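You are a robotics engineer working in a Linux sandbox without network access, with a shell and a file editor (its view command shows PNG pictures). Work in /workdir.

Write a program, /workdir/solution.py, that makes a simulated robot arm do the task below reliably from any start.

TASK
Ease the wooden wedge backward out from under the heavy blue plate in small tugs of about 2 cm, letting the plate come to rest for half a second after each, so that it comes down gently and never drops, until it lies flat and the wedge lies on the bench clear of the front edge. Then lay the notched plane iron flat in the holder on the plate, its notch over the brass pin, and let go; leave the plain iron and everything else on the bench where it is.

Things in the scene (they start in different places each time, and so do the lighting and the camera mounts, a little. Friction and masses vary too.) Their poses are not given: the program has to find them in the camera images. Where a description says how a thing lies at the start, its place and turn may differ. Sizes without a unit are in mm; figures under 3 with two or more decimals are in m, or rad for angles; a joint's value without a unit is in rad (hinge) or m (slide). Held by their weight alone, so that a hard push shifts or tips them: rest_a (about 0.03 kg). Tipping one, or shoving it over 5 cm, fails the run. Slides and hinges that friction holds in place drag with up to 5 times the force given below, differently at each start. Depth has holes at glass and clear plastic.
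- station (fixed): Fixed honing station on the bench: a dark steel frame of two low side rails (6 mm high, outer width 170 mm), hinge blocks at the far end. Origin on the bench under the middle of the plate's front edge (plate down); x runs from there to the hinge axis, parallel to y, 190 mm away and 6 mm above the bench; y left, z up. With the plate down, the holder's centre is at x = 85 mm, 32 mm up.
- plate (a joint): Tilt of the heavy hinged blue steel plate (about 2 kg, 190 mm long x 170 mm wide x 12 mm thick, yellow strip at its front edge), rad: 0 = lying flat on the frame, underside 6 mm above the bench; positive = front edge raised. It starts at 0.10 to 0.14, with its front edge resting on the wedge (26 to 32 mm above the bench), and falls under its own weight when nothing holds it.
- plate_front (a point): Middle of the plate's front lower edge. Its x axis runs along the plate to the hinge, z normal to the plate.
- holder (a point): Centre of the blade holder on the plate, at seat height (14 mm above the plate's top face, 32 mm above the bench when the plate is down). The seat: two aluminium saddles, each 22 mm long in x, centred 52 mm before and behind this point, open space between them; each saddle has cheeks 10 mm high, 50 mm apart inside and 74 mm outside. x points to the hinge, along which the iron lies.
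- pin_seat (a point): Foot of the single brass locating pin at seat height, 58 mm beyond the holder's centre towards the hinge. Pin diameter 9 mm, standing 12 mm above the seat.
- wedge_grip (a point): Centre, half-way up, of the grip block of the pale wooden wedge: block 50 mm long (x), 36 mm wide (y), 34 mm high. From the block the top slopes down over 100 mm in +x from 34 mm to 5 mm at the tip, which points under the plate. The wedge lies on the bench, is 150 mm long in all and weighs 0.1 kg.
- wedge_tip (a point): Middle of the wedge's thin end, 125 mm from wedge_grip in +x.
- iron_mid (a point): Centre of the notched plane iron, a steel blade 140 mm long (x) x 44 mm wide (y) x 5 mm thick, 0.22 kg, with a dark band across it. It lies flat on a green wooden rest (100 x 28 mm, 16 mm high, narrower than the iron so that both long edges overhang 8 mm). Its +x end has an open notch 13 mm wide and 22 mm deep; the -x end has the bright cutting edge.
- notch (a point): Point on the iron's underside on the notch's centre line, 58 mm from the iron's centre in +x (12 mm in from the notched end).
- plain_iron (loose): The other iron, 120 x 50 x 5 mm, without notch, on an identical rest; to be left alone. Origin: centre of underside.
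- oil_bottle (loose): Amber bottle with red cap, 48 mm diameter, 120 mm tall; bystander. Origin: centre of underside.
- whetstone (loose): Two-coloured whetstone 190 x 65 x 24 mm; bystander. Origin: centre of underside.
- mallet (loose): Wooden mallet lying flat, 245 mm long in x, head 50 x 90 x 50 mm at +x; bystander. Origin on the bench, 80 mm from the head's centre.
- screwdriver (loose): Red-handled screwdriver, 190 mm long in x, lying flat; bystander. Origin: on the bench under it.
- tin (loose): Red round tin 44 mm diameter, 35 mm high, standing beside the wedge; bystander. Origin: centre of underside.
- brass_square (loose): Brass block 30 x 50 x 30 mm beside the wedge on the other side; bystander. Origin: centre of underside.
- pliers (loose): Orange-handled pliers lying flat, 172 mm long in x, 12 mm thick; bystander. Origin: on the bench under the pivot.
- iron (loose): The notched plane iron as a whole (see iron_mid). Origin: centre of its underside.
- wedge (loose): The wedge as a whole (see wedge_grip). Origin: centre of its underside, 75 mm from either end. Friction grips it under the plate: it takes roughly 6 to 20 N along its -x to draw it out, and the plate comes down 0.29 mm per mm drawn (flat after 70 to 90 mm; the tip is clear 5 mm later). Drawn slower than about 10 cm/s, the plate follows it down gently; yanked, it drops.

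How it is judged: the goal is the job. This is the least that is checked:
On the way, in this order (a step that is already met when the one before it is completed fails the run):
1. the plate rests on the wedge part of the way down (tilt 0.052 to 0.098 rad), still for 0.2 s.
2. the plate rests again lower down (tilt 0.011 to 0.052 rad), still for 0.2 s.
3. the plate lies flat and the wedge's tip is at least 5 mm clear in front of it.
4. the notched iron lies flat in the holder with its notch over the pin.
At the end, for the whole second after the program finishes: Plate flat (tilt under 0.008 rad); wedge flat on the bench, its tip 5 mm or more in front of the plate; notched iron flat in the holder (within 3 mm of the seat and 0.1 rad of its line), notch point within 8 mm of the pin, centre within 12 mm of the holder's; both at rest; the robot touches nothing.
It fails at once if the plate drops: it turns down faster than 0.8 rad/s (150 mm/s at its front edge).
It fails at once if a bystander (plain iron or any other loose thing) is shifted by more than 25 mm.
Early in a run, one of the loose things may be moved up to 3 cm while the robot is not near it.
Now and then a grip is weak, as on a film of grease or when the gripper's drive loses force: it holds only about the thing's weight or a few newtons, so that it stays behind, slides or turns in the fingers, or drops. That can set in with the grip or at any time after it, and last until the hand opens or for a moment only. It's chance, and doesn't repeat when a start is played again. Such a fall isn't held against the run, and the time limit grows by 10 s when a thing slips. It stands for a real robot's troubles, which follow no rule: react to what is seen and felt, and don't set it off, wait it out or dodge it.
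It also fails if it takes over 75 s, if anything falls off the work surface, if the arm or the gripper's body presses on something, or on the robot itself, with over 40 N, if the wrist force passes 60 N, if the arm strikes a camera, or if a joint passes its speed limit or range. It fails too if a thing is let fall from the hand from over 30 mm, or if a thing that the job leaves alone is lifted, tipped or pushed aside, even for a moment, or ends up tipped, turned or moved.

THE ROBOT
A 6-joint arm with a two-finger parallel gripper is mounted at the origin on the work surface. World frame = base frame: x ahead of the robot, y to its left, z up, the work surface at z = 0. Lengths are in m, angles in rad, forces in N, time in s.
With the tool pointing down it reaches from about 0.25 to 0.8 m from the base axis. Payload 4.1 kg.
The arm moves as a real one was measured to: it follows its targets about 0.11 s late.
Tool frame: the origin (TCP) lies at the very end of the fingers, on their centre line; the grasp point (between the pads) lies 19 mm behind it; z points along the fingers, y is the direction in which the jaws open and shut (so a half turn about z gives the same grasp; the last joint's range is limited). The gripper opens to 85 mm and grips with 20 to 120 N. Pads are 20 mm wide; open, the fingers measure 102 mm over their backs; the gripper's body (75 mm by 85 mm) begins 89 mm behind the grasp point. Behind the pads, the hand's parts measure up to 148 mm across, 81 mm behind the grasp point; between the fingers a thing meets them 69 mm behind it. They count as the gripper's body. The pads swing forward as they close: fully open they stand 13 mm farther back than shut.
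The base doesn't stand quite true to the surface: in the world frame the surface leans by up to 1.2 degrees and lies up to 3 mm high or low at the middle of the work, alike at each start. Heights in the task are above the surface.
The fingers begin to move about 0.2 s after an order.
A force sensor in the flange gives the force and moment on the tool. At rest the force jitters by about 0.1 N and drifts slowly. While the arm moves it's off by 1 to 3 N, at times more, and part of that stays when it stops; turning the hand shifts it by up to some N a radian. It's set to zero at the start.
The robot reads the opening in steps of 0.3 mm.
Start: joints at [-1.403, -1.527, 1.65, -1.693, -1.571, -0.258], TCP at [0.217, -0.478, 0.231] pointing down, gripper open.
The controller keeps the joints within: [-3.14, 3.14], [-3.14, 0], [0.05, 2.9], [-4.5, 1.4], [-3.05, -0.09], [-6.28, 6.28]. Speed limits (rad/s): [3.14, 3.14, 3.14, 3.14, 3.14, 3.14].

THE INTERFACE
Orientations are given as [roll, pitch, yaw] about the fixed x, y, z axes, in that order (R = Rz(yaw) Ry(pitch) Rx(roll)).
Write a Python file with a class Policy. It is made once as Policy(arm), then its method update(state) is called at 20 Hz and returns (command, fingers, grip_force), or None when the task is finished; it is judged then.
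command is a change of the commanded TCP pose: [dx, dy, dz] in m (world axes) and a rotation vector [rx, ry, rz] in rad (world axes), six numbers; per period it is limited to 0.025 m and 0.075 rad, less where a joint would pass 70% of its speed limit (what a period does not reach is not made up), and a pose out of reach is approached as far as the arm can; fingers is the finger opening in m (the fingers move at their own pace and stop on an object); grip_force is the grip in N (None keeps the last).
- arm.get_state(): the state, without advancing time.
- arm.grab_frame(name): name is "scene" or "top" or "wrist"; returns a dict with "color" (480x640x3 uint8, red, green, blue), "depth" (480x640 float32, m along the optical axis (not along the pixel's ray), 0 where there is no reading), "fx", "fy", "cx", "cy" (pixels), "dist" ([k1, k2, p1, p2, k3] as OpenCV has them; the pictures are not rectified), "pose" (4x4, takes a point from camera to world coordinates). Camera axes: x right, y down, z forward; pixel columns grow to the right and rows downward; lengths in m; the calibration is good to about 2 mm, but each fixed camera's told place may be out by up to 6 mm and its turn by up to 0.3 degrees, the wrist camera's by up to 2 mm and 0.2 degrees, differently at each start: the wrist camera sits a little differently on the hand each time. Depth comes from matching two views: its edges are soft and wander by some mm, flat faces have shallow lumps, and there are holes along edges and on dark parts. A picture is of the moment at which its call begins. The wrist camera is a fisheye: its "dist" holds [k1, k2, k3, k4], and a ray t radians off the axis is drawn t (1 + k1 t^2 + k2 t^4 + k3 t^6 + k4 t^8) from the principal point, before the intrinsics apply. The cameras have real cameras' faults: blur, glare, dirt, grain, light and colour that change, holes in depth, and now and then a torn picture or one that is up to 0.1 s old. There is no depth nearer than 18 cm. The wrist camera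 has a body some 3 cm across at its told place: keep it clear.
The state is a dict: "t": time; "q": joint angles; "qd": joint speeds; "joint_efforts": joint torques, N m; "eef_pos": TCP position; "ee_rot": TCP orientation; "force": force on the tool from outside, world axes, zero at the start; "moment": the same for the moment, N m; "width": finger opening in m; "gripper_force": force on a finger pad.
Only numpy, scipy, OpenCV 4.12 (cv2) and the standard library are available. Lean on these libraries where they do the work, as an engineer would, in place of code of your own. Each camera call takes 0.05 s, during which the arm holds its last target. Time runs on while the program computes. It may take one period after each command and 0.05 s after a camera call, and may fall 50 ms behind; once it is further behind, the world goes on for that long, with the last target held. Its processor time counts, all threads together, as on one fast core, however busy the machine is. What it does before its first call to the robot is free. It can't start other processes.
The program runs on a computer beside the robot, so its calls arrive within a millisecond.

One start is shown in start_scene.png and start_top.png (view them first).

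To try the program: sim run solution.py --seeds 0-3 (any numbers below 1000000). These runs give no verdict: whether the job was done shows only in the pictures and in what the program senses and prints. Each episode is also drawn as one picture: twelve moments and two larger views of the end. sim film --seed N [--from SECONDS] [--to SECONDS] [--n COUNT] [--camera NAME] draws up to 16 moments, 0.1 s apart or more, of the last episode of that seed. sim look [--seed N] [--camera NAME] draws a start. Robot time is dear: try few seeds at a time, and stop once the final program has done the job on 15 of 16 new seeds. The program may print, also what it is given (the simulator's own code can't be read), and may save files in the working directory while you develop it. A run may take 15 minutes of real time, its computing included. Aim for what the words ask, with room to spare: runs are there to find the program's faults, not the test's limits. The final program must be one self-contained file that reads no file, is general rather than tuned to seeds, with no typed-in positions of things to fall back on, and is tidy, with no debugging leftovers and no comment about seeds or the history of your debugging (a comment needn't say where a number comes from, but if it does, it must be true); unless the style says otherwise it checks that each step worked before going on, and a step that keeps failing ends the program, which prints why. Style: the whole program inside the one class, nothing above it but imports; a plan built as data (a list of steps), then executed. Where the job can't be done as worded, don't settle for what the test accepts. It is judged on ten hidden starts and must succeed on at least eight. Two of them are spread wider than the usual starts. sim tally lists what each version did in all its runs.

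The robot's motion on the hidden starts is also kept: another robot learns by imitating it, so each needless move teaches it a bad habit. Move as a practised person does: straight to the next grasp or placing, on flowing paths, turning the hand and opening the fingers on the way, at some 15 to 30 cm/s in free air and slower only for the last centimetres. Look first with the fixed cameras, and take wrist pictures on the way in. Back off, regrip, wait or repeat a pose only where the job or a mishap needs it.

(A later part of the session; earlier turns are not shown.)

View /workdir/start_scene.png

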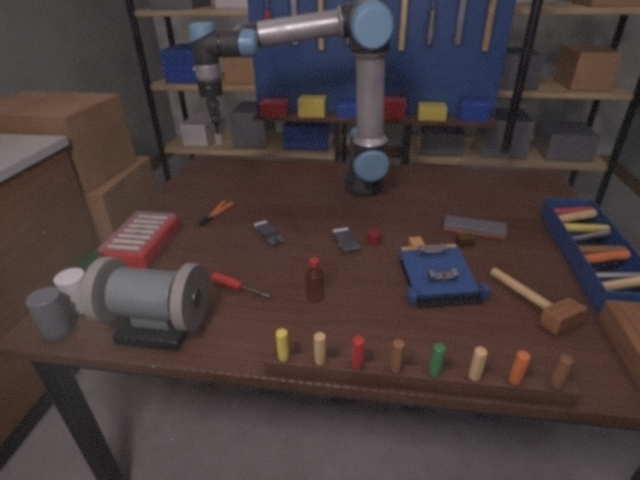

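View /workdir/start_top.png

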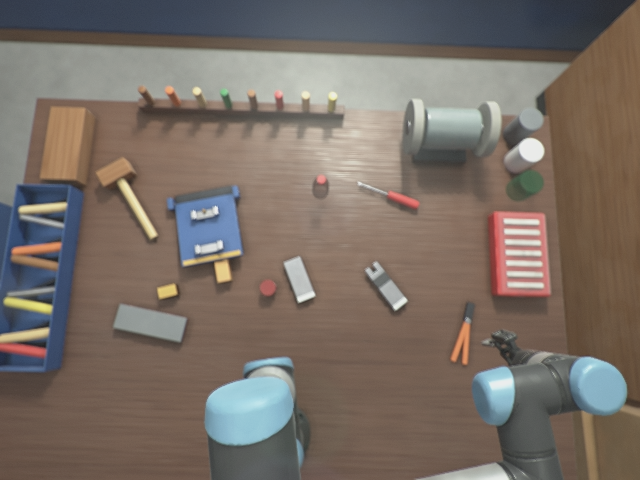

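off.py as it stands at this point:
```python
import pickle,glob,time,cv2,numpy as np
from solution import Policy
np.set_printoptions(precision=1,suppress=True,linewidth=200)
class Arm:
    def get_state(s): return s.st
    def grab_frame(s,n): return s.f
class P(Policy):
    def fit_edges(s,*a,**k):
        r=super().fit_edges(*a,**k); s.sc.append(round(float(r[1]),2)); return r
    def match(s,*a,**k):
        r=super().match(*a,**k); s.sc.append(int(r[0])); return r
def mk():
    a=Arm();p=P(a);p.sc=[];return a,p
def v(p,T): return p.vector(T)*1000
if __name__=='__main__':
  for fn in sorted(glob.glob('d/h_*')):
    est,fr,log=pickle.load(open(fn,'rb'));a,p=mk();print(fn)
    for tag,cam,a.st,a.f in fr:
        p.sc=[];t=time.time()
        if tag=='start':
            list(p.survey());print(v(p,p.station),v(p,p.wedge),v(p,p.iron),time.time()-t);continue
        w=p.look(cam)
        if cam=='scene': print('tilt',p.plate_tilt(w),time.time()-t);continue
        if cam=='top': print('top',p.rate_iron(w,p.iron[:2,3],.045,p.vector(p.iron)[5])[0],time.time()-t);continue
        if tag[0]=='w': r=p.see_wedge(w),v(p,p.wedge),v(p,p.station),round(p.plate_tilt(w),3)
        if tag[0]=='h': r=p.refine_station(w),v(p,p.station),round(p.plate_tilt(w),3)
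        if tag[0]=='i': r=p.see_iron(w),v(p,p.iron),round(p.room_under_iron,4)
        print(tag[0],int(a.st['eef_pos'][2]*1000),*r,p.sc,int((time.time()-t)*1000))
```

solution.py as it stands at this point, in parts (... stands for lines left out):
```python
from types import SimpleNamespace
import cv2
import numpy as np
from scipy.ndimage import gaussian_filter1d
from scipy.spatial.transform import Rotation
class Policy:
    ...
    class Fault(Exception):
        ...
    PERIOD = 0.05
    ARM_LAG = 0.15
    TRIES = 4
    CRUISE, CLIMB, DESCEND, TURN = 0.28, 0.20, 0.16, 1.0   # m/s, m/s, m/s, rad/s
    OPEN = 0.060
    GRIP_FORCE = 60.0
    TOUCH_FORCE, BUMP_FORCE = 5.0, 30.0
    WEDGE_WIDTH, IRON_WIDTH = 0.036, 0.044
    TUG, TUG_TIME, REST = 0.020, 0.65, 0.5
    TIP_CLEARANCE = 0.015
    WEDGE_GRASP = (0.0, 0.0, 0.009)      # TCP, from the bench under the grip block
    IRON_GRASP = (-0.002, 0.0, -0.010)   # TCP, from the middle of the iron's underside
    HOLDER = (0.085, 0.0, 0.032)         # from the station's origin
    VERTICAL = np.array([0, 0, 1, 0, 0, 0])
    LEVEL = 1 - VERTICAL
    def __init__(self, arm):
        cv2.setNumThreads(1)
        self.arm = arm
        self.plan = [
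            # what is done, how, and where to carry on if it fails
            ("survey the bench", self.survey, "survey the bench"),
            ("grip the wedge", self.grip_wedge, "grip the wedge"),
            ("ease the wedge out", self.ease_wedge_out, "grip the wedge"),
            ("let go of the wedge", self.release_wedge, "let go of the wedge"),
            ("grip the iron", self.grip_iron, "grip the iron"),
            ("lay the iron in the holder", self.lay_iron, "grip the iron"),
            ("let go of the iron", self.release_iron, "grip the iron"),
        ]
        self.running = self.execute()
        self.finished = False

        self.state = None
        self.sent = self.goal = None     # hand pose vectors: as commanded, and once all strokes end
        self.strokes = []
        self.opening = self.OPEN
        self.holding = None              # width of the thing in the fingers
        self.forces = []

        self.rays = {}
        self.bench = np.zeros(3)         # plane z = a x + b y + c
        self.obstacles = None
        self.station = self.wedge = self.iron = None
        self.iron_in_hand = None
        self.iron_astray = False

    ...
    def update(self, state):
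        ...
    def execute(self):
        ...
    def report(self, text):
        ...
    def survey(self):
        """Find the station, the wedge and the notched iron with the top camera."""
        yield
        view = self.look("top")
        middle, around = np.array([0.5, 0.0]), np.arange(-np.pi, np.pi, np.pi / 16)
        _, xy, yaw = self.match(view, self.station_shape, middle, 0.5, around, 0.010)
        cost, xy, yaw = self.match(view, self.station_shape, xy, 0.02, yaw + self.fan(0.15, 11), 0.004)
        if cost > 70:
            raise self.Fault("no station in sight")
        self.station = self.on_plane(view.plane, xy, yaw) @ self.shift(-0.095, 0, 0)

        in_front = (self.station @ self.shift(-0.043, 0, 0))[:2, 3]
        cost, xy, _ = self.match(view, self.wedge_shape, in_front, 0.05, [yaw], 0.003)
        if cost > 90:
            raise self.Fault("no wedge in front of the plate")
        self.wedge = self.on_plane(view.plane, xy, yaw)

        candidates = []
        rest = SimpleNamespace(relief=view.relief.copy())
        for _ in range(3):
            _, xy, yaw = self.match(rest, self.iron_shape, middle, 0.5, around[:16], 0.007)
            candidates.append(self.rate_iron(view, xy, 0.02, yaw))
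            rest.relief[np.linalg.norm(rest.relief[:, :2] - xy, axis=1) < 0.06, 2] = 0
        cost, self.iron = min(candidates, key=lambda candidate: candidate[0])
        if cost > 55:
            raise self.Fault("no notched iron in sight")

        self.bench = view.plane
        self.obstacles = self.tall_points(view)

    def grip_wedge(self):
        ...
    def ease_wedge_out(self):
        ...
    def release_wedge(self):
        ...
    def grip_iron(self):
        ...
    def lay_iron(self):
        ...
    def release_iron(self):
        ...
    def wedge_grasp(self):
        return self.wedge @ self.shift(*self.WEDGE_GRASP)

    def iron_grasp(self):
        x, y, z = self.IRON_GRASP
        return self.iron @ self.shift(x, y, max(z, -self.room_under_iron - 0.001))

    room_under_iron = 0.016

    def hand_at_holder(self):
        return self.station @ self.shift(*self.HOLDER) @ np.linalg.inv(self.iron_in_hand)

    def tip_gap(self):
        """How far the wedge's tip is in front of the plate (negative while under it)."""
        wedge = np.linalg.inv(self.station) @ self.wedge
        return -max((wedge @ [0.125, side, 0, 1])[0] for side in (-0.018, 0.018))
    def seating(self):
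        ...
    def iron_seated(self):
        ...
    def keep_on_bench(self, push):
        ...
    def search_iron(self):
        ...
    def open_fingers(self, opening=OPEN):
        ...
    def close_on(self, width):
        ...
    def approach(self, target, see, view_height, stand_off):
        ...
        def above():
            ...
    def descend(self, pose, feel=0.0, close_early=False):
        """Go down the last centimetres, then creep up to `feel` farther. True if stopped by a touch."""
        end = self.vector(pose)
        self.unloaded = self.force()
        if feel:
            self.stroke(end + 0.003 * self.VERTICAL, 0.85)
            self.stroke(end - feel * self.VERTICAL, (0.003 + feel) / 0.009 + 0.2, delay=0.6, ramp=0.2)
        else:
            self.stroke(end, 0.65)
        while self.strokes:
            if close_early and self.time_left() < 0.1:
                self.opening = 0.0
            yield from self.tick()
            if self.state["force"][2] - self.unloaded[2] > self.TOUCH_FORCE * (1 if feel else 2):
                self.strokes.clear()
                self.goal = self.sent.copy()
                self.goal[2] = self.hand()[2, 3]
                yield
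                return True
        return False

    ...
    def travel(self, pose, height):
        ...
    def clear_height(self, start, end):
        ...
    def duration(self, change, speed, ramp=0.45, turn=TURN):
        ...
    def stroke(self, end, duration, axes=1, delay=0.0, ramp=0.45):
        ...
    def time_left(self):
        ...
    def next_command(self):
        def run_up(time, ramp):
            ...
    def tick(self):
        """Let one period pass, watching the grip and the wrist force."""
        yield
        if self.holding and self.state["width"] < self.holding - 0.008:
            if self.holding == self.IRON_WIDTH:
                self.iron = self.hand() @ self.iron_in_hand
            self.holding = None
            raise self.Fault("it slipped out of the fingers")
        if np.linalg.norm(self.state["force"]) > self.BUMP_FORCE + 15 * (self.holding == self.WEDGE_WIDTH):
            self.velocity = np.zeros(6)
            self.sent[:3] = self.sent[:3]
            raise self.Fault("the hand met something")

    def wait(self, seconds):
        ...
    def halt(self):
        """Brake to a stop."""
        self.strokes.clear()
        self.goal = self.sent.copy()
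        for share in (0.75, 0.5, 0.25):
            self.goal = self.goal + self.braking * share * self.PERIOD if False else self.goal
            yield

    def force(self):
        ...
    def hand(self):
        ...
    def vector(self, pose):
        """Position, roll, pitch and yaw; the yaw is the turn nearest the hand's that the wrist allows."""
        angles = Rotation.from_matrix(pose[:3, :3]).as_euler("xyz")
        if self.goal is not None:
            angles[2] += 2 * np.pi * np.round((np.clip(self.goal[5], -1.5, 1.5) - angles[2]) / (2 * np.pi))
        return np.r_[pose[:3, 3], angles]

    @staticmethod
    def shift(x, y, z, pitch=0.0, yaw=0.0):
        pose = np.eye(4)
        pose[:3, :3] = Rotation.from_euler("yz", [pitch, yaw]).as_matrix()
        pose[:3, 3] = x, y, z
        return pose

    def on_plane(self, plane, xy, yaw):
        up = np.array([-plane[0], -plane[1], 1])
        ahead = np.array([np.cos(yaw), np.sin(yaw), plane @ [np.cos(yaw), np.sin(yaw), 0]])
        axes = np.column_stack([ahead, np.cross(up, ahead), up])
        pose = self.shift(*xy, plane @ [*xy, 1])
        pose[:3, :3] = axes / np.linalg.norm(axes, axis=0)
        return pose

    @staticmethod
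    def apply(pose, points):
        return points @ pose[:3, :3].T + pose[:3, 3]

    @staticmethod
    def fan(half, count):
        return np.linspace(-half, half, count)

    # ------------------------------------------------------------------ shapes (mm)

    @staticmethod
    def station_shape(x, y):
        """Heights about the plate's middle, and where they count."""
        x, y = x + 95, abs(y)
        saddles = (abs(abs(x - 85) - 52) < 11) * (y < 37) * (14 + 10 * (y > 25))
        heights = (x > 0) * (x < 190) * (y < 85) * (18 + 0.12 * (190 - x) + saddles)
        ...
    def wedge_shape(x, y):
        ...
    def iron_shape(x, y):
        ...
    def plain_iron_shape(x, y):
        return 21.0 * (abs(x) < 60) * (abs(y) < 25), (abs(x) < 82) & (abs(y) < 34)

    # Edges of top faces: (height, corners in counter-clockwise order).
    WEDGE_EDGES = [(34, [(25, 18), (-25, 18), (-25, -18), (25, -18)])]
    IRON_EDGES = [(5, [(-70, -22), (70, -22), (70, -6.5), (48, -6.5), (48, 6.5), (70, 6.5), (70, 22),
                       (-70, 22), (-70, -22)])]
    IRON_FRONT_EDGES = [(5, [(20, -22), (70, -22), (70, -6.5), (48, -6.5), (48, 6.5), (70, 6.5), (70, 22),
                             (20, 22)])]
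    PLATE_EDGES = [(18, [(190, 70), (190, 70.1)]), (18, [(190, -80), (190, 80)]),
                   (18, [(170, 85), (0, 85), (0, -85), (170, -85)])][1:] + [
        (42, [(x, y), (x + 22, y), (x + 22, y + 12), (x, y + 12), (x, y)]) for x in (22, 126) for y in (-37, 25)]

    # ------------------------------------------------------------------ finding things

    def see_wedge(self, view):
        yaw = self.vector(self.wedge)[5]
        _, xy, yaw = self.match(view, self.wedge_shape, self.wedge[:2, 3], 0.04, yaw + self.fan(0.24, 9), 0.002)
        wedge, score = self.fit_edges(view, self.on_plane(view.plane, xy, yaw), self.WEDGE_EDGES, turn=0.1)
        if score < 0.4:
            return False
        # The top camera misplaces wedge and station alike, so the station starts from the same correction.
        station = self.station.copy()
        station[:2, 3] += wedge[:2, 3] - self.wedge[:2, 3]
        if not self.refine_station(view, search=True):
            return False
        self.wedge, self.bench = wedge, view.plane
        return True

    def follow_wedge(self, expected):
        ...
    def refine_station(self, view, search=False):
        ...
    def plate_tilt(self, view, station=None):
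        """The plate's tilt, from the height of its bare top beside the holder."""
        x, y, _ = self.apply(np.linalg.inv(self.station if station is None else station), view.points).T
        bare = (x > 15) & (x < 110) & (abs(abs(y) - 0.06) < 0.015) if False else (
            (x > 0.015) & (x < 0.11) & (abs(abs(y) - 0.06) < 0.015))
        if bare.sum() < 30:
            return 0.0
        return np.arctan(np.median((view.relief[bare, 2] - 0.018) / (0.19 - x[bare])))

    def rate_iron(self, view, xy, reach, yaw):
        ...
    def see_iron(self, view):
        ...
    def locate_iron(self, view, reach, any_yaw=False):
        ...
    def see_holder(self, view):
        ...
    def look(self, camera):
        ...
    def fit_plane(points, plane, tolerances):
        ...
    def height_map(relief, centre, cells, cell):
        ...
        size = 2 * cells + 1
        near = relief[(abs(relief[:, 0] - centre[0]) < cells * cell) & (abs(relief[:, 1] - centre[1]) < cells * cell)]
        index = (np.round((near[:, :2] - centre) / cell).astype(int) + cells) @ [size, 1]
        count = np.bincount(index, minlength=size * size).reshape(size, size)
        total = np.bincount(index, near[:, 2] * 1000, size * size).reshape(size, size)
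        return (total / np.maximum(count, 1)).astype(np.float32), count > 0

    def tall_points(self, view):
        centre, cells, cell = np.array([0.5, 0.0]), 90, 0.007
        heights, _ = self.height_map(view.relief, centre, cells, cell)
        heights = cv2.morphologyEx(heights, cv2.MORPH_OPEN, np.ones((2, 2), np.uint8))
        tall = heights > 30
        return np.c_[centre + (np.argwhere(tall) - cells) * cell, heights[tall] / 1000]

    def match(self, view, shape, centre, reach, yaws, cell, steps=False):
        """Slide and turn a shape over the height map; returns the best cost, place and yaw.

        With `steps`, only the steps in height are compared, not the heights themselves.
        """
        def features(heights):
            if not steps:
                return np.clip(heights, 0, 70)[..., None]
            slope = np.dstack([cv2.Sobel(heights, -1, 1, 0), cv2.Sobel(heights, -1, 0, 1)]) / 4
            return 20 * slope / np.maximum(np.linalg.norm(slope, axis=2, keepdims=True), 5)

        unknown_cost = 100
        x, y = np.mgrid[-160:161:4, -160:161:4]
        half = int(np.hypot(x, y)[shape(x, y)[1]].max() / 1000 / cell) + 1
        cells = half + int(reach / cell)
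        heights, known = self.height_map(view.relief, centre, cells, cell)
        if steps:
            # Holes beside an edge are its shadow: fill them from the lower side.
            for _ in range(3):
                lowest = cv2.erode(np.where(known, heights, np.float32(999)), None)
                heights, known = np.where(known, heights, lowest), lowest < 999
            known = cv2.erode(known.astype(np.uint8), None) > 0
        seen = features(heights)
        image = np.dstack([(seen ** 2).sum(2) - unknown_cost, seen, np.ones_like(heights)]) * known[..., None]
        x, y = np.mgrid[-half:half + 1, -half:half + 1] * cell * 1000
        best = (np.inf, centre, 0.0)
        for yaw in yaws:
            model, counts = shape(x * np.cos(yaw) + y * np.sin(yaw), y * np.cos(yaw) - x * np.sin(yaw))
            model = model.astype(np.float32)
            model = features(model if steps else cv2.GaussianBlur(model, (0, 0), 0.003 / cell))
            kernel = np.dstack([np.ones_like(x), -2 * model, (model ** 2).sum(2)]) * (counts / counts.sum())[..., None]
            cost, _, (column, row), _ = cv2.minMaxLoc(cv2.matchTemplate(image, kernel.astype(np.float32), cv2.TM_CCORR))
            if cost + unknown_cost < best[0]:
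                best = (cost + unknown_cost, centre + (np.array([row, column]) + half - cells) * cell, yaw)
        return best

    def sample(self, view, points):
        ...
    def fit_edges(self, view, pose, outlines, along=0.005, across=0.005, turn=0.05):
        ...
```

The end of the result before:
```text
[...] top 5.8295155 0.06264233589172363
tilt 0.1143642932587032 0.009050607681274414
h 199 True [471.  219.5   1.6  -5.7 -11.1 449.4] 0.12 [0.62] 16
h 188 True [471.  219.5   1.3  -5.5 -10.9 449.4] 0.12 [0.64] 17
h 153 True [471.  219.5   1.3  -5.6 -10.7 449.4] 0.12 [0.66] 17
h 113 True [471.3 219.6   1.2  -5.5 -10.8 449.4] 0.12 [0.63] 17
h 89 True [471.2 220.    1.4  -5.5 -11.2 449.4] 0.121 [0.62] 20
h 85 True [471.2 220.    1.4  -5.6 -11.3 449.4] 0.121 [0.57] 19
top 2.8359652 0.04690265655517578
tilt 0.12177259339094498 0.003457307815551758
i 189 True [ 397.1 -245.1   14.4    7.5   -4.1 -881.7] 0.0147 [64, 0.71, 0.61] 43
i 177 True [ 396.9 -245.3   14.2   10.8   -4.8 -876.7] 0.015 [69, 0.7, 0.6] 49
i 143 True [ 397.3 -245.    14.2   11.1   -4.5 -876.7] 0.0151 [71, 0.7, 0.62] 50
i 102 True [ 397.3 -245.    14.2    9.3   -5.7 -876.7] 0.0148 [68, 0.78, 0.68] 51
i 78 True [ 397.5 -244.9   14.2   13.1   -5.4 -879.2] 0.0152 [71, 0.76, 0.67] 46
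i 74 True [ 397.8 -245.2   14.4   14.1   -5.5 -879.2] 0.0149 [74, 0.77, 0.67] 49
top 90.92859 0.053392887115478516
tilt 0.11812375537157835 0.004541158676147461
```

```bash
cd /workdir; cat > ov.py <<'E'
from off import *
def draw(p,w,pose,outl,img,col=(0,255,0),k=1):
    for h,c in outl:
        c=np.array([(x,y,h) for x,y in c])/1000
        pts=np.concatenate([np.linspace(a,b,max(3,int(np.linalg.norm(a-b)/.003))) for a,b in zip(c,c[1:])])
        l=p.apply(np.linalg.inv(w.pose)@pose,pts)
        px=cv2.fisheye.projectPoints(l[:,None],np.zeros(3),np.zeros(3),w.lens,w.dist)[0][:,0]
        for q in px: cv2.circle(img,tuple(int(x) for x in (q+.5)*k),1,col,-1)
if __name__=='__main__':
  rows=[]
  for fn in sorted(glob.glob('d/h_*')):
    est,fr,log=pickle.load(open(fn,'rb'));a,p=mk();row=[]
    for n,(tag,cam,a.st,a.f) in enumerate(fr):
        if tag=='start': list(p.survey());continue
        if cam!='wrist' or tag[0]=='h':continue
        w=p.look(cam);img=cv2.resize(w.colour[...,::-1],None,fx=2,fy=2)
        if tag[0]=='w': p.see_wedge(w);draw(p,w,p.wedge,p.WEDGE_EDGES,img,k=2)
        else: p.see_iron(w);draw(p,w,p.iron,p.IRON_EDGES,img,k=2)
        if n in(1,3,4,6,20,22):row.append(img[280:780,560:920])
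    rows.append(np.hstack(row))
  cv2.imwrite('pics/a.png',np.vstack(rows))
E
python3 ov.py
```

View /workdir/pics/a.png

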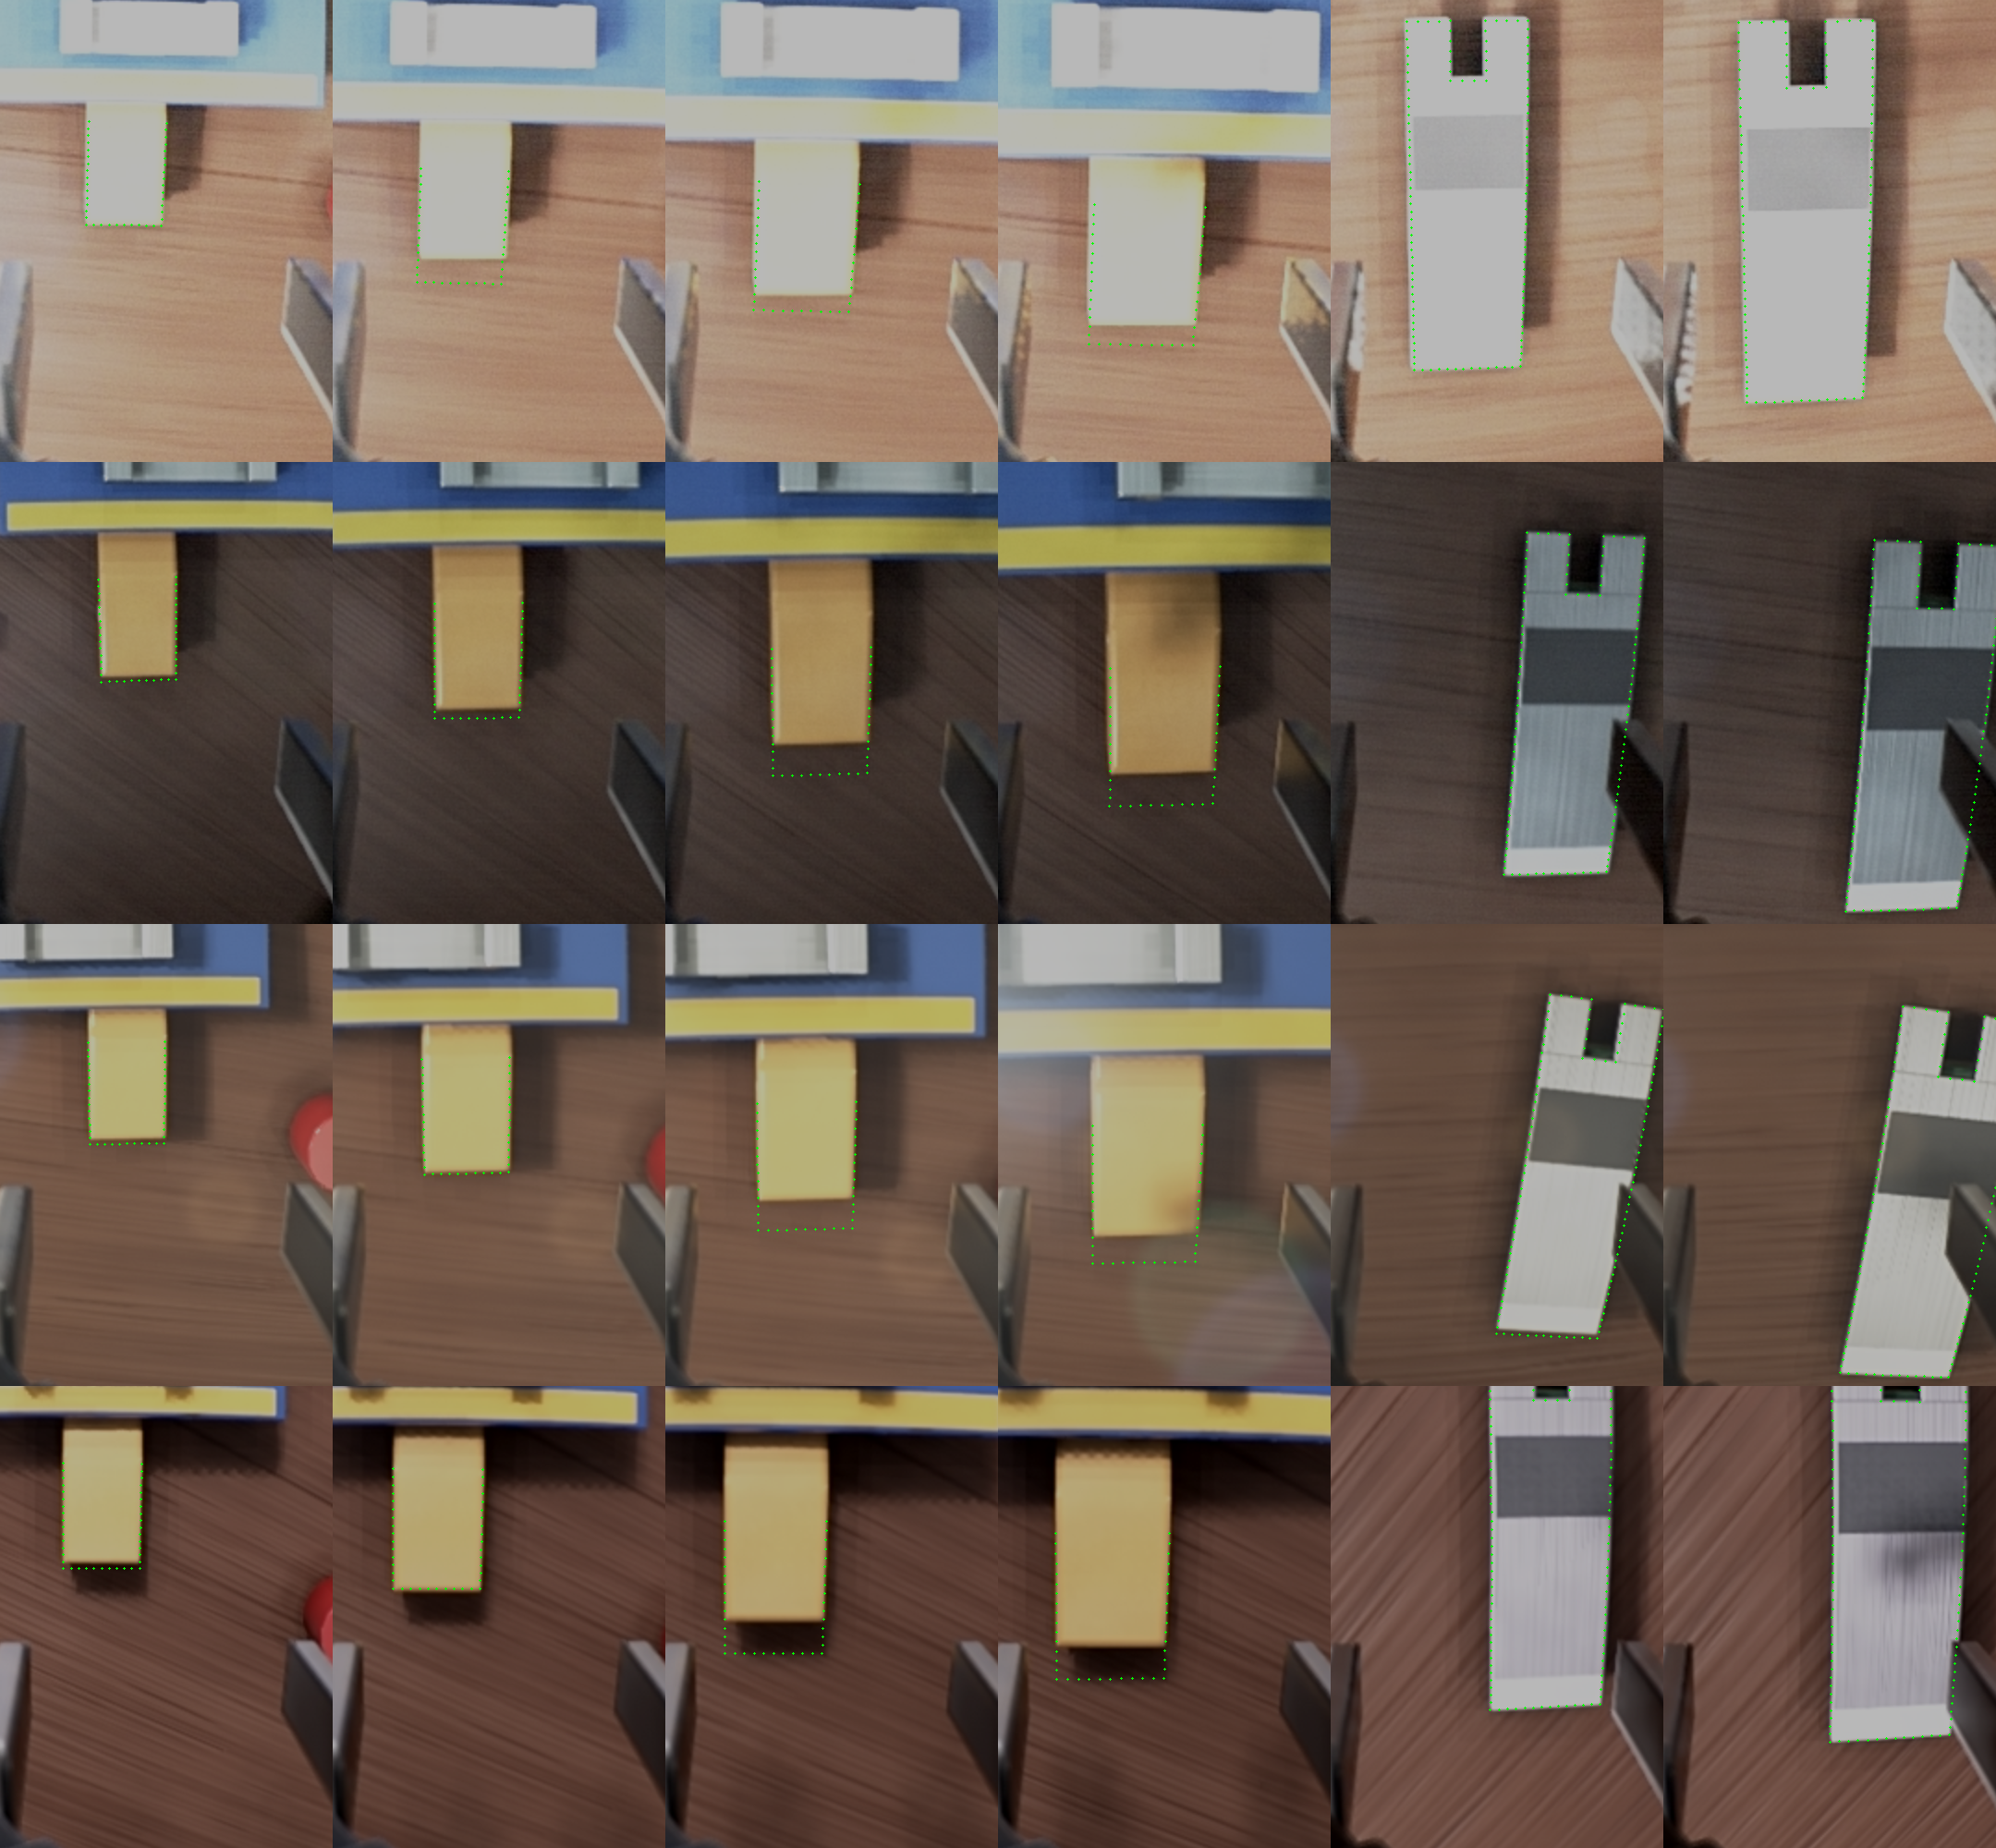

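```bash
cd /workdir; python3 - <<'E'
s=open('solution.py').read()
def rep(a,b):
    global s
    assert s.count(a)==1,a
    s=s.replace(a,b)
rep('''        if steps:
            # Holes beside an edge are its shadow: fill them from the lower side.
            for _ in range(3):
                lowest = cv2.erode(np.where(known, heights, np.float32(999)), None)
                heights, known = np.where(known, heights, lowest), lowest < 999
            known = cv2.erode(known.astype(np.uint8), None) > 0
''','''        if view.fisheye:
            heights, known = self.fill_shadows(heights, known, cell)
''')
rep('''    def tall_points(''','''    @staticmethod
    def fill_shadows(heights, known, cell):
        """Fill specks from their neighbours, and the shadows beside edges from the lower side."""
        small = np.ones((3, 3), np.uint8)
        wide = np.ones((2 * round(0.012 / cell) + 1,) * 2, np.uint8)
        heights = np.where(known, heights, np.float32(999))
        specks = cv2.morphologyEx(known.astype(np.uint8), cv2.MORPH_CLOSE, small) > 0
        filled = np.where(known, heights, np.where(specks, cv2.erode(heights, small), cv2.erode(heights, wide)))
        return filled, cv2.erode((filled < 999).astype(np.uint8), small) > 0

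    def tall_points(''')
rep("rest = SimpleNamespace(relief=view.relief.copy())","rest = SimpleNamespace(relief=view.relief.copy(), fisheye=False)")
rep("self.WEDGE_EDGES, turn=0.1)","self.WEDGE_EDGES, along=0.01, turn=0.1)")
rep('''            self.velocity = np.zeros(6)
            self.sent[:3] = self.sent[:3]
''','''            self.stop_dead()
''')
rep('''                self.strokes.clear()
                self.goal = self.sent.copy()
                self.goal[2] = self.hand()[2, 3]
''','''                self.stop_dead()
''')
rep('''            self.goal = self.goal + self.braking * share * self.PERIOD if False else self.goal
            yield
''','''            self.goal += velocity * share * self.PERIOD
            yield

    def stop_dead(self):
        """Drop all moves and take the target back to where the lagging hand is."""
        self.strokes.clear()
        self.goal = np.r_[self.state["eef_pos"], self.sent[3:]]
        self.velocity = np.zeros(6)
''')
rep('''        self.strokes.clear()
        self.goal = self.sent.copy()
        for share''','''        if self.strokes:
            self.strokes.clear()
            self.goal = self.sent.copy()
        velocity = self.velocity
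        for share''')
rep('''        self.strokes = []
''','''        self.strokes = []
        self.velocity = np.zeros(6)
''')
rep('''    room_under_iron = 0.016

''','')
rep('''        self.iron_astray = False
''','''        self.room_under_iron = 0.016     # free height for the fingertips below the iron's underside
        self.iron_astray = False
''')
rep('''        self.forces = []
''','''        self.forces = []
        self.unloaded = np.zeros(3)      # force reading just before the hand touches down
''')
rep('''(x > 15) & (x < 110) & (abs(abs(y) - 0.06) < 0.015) if False else (
            (x > 0.015) & (x < 0.11) & (abs(abs(y) - 0.06) < 0.015))''','(x > 0.015) & (x < 0.11) & (abs(abs(y) - 0.06) < 0.015)')
rep('''[(18, [(190, 70), (190, 70.1)]), (18, [(190, -80), (190, 80)]),
                   (18, [(170, 85), (0, 85), (0, -85), (170, -85)])][1:] + [''','''[(18, [(190, -80), (190, 80)]), (18, [(170, 85), (0, 85), (0, -85), (170, -85)])] + [''')
open('solution.py','w').write(s)
E
OMP_NUM_THREADS=1 OPENBLAS_NUM_THREADS=1 python3 off.py | grep -E '^[wid]' | cut -c1-170
cat > devtail.py <<'E'

import pickle as _pk
_Base=Policy
class Policy(_Base):
    def __init__(s,arm):
        super().__init__(arm); s.L=[]; s.F=[]; s.sc=[]
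    def look(s,cam):
        v=super().look(cam)
        s.sc=[]
        s.F.append(dict(cam=cam,st=s.state,f=dict(color=v.colour,depth=v.depth,pose=v.pose,dist=v.dist,fx=v.lens[0,0],fy=v.lens[1,1],cx=v.lens[0,2],cy=v.lens[1,2]),fits=s.sc,
           pre=dict(station=s.station,wedge=s.wedge,iron=s.iron,iron_in_hand=s.iron_in_hand,bench=s.bench,holding=s.holding)))
        return v
    def fit_edges(s,v,p,o,**k):
        r=super().fit_edges(v,p,o,**k); s.sc.append((r[0],float(r[1]),o)); return r
    def update(s,st):
        r=super().update(st)
        s.L.append((st,s.sent.copy(),s.opening))
        r=s.hook(st,r)
        if r is None:
            n='d/r_%d.pkl'%(s.F[0]['f']['pose'][2,3]*1e5%10000);print(n)
            _pk.dump((s.F,s.L),open(n,'wb'))
        return r
    def hook(s,st,r): return r
E
cat solution.py devtail.py > dev.py
```

```text
d/h_118170.pkl
w 199 True [507.   41.8   2.4   1.4 -10.9 100.8] [539.7  38.5   3.1  -0.1 -10.9 110.1] 0.134 [61, 0.5, 73, 0.54] 71
w 187 True [507.1  41.3   2.3   1.3 -10.8 103.3] [539.9  38.6   3.    1.2 -10.8 110.1] 0.134 [27, 0.49, 76, 0.55] 58
w 153 True [507.2  41.7   2.    1.4 -10.5 103.3] [540.5  38.3   2.7   1.8 -10.5 113.8] 0.135 [26, 0.56, 73, 0.56] 60
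w 113 True [509.9  41.7   2.    1.4 -10.6  97.5] [541.   38.5   2.6   5.7 -10.7 118.5] 0.134 [38, 0.52, 80, 0.6] 54
w 89 True [507.6  41.7   1.9   1.3 -10.6 100. ] [541.6  38.5   2.6   0.6 -10.7 114.8] 0.133 [41, 0.52, 86, 0.6] 50
w 85 True [507.9  41.6   1.9   1.2 -10.5 106.7] [541.6  38.5   2.3   1.1 -10.6 114.8] 0.133 [42, 0.57, 86, 0.63] 58
i 199 True [ 401.6 -158.3   16.1    9.5   -8.3  -86.3] 0.0148 [79, 0.54, 0.47] 40
i 187 True [ 401.1 -158.6   15.8   15.4  -12.8  -76.4] 0.0148 [71, 0.5, 0.43] 38
i 153 True [ 403.1 -158.7   15.8   12.7  -10.5  -76.4] 0.0145 [64, 0.52, 0.45] 37
i 113 True [ 401.6 -158.6   15.6   -0.3   -9.5  -76.4] 0.0149 [80, 0.54, 0.49] 38
i 89 True [ 403.4 -158.3   15.5    2.2  -10.2  -73.8] 0.0149 [74, 0.6, 0.54] 38
i 85 True [ 402.6 -158.2   15.6    6.8  -10.4  -73.8] 0.0148 [75, 0.63, 0.54] 37
d/h_120253.pkl
w 199 True [485.8  40.2  -0.4  -7.2  -7.9 678.2] [532.8  50.9   0.2  -8.3  -7.9 669.1] 0.119 [23, 0.7, 69, 0.72] 54
w 187 True [485.4  40.3  -0.5  -7.1  -7.7 678.2] [532.6  51.2  -0.   -7.1  -7.8 669.1] 0.119 [18, 0.79, 73, 0.73] 49
w 153 True [485.3  40.2  -0.5  -6.9  -8.  674. ] [532.8  51.1   0.2  -6.6  -8.  671.6] 0.119 [33, 0.76, 91, 0.74] 49
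w 113 True [486.   39.6  -0.4  -6.5  -8.4 610.7] [533.2  51.2   0.2 -10.4  -8.  673.1] 0.119 [60, 0.6, 86, 0.75] 48
w 89 True [486.2  39.5  -0.4  -7.1  -8.  667.4] [533.3  51.1   0.4 -10.7  -8.  673.3] 0.119 [50, 0.71, 83, 0.76] 59
w 85 True [487.5  40.7  -0.2  -6.6  -8.5 604.1] [533.5  51.1   0.5 -10.7  -8.1 673.5] 0.119 [56, 0.55, 81, 0.78] 51
i 189 True [ 394.1 -365.7   12.7    5.1   -9.4  127.5] 0.015 [102, 0.66, 0.59] 38
i 177 True [ 394.2 -365.7   12.8   -4.2   -8.2  127.5] 0.0149 [96, 0.65, 0.55] 39
i 143 True [ 394.2 -365.5   12.7   -5.3  -10.   130. ] 0.015 [121, 0.65, 0.56] 41
i 103 False [ 394.2 -365.5   12.7   -5.3  -10.   130. ] 0.015 [122, 0.18, 0.19] 36
i 79 False [ 394.2 -365.5   12.7   -5.3  -10.   130. ] 0.015 [121, 0.16, 0.18] 36
i 75 False [ 394.2 -365.5   12.7   -5.3  -10.   130. ] 0.015 [122, 0.16, 0.17] 36
d/h_120809.pkl
w 199 True [441.7  10.3  -2.2  -3.3 -11.3 154.7] [475.4  35.6  -1.6  -4.7 -11.4 155.2] 0.13 [21, 0.67, 66, 0.7] 56
w 187 True [441.5  10.5  -2.3  -3.2 -10.7 158.8] [475.4  35.9  -1.6  -3.4 -10.7 152.7] 0.13 [19, 0.66, 74, 0.68] 51
w 153 True [443.8  11.   -2.2  -3.1 -10.7 154.7] [475.5  36.2  -1.5  -2.9 -10.7 154. ] 0.129 [37, 0.67, 77, 0.72] 50
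w 113 True [443.8  10.4  -2.1  -3.1 -10.9 151.4] [476.5  36.2  -1.5  -3.  -10.8 155.2] 0.129 [53, 0.71, 88, 0.6] 51
w 89 True [442.8  10.3  -2.   -3.  -10.8 143.9] [475.8  36.6  -1.6  -3.5 -10.8 152.7] 0.129 [44, 0.63, 84, 0.77] 49
w 85 True [443.5  11.6  -1.9  -3.4 -10.8 158. ] [475.9  36.5  -1.2  -3.2 -10.8 154. ] 0.129 [47, 0.68, 85, 0.78] 51
i 189 True [ 388.  -448.1   11.5   -0.6   -9.9 -152.5] 0.0145 [98, 0.66, 0.57] 36
i 177 True [ 387.8 -447.8   11.3   -5.2  -13.2 -152.5] 0.014 [101, 0.63, 0.54] 35
i 143 True [ 387.8 -447.8   11.5   -5.2   -8.4 -152.5] 0.0132 [125, 0.65, 0.57] 36
i 102 True [ 389.7 -446.4   11.7    2.8   -9.5 -152.5] 0.015 [131, 0.51, 0.45] 36
i 78 True [ 388.4 -447.3   11.8    1.1   -9.2 -152.5] 0.0154 [143, 0.61, 0.54] 37
i 74 True [ 388.8 -447.3   11.9    1.2   -6.5 -152.5] 0.0153 [141, 0.66, 0.57] 37
d/h_120913.pkl
w 199 True [433.6 199.7   0.4  -5.2 -10.3 452.7] [472.1 219.5   1.2  -5.4 -10.3 451.5] 0.119 [23, 0.71, 87, 0.67] 56
w 187 True [435.7 200.6   0.3  -5.2  -9.7 452.7] [471.5 219.7   0.7  -5.9  -9.7 445.3] 0.12 [24, 0.7, 82, 0.66] 55
w 153 True [434.7 200.5   0.3  -5.1  -9.8 452.7] [471.7 220.1   1.   -1.   -9.9 450. ] 0.119 [58, 0.76, 77, 0.68] 51
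w 113 True [434.7 200.9   0.3  -5.  -10.  454.4] [472.1 220.5   1.   -1.8 -10.  447.3] 0.119 [55, 0.71, 69, 0.68] 50
w 89 True [435.  200.6   0.3  -5.3 -10.  450.2] [471.6 220.2   0.8  -6.2 -10.1 438.6] 0.119 [75, 0.76, 73, 0.68] 50
w 85 True [434.1 200.3   0.4  -5.1 -10.1 447.7] [472.4 220.3   0.9  -7.6 -10.1 447.5] 0.119 [62, 0.74, 74, 0.7] 53
i 189 True [ 397.1 -245.1   14.4    7.5   -4.1 -881.7] 0.0147 [64, 0.71, 0.61] 39
i 177 True [ 396.9 -245.3   14.2   10.8   -4.8 -876.7] 0.015 [63, 0.7, 0.6] 40
i 143 True [ 397.3 -245.    14.2   11.1   -4.5 -876.7] 0.0151 [84, 0.7, 0.62] 38
i 102 True [ 397.3 -245.    14.2    9.3   -5.7 -876.7] 0.0148 [80, 0.78, 0.68] 38
i 78 True [ 397.5 -244.9   14.2   13.1   -5.4 -879.2] 0.0152 [78, 0.76, 0.67] 39
i 74 True [ 397.8 -245.2   14.4   14.1   -5.5 -879.2] 0.0149 [85, 0.77, 0.67] 38
```

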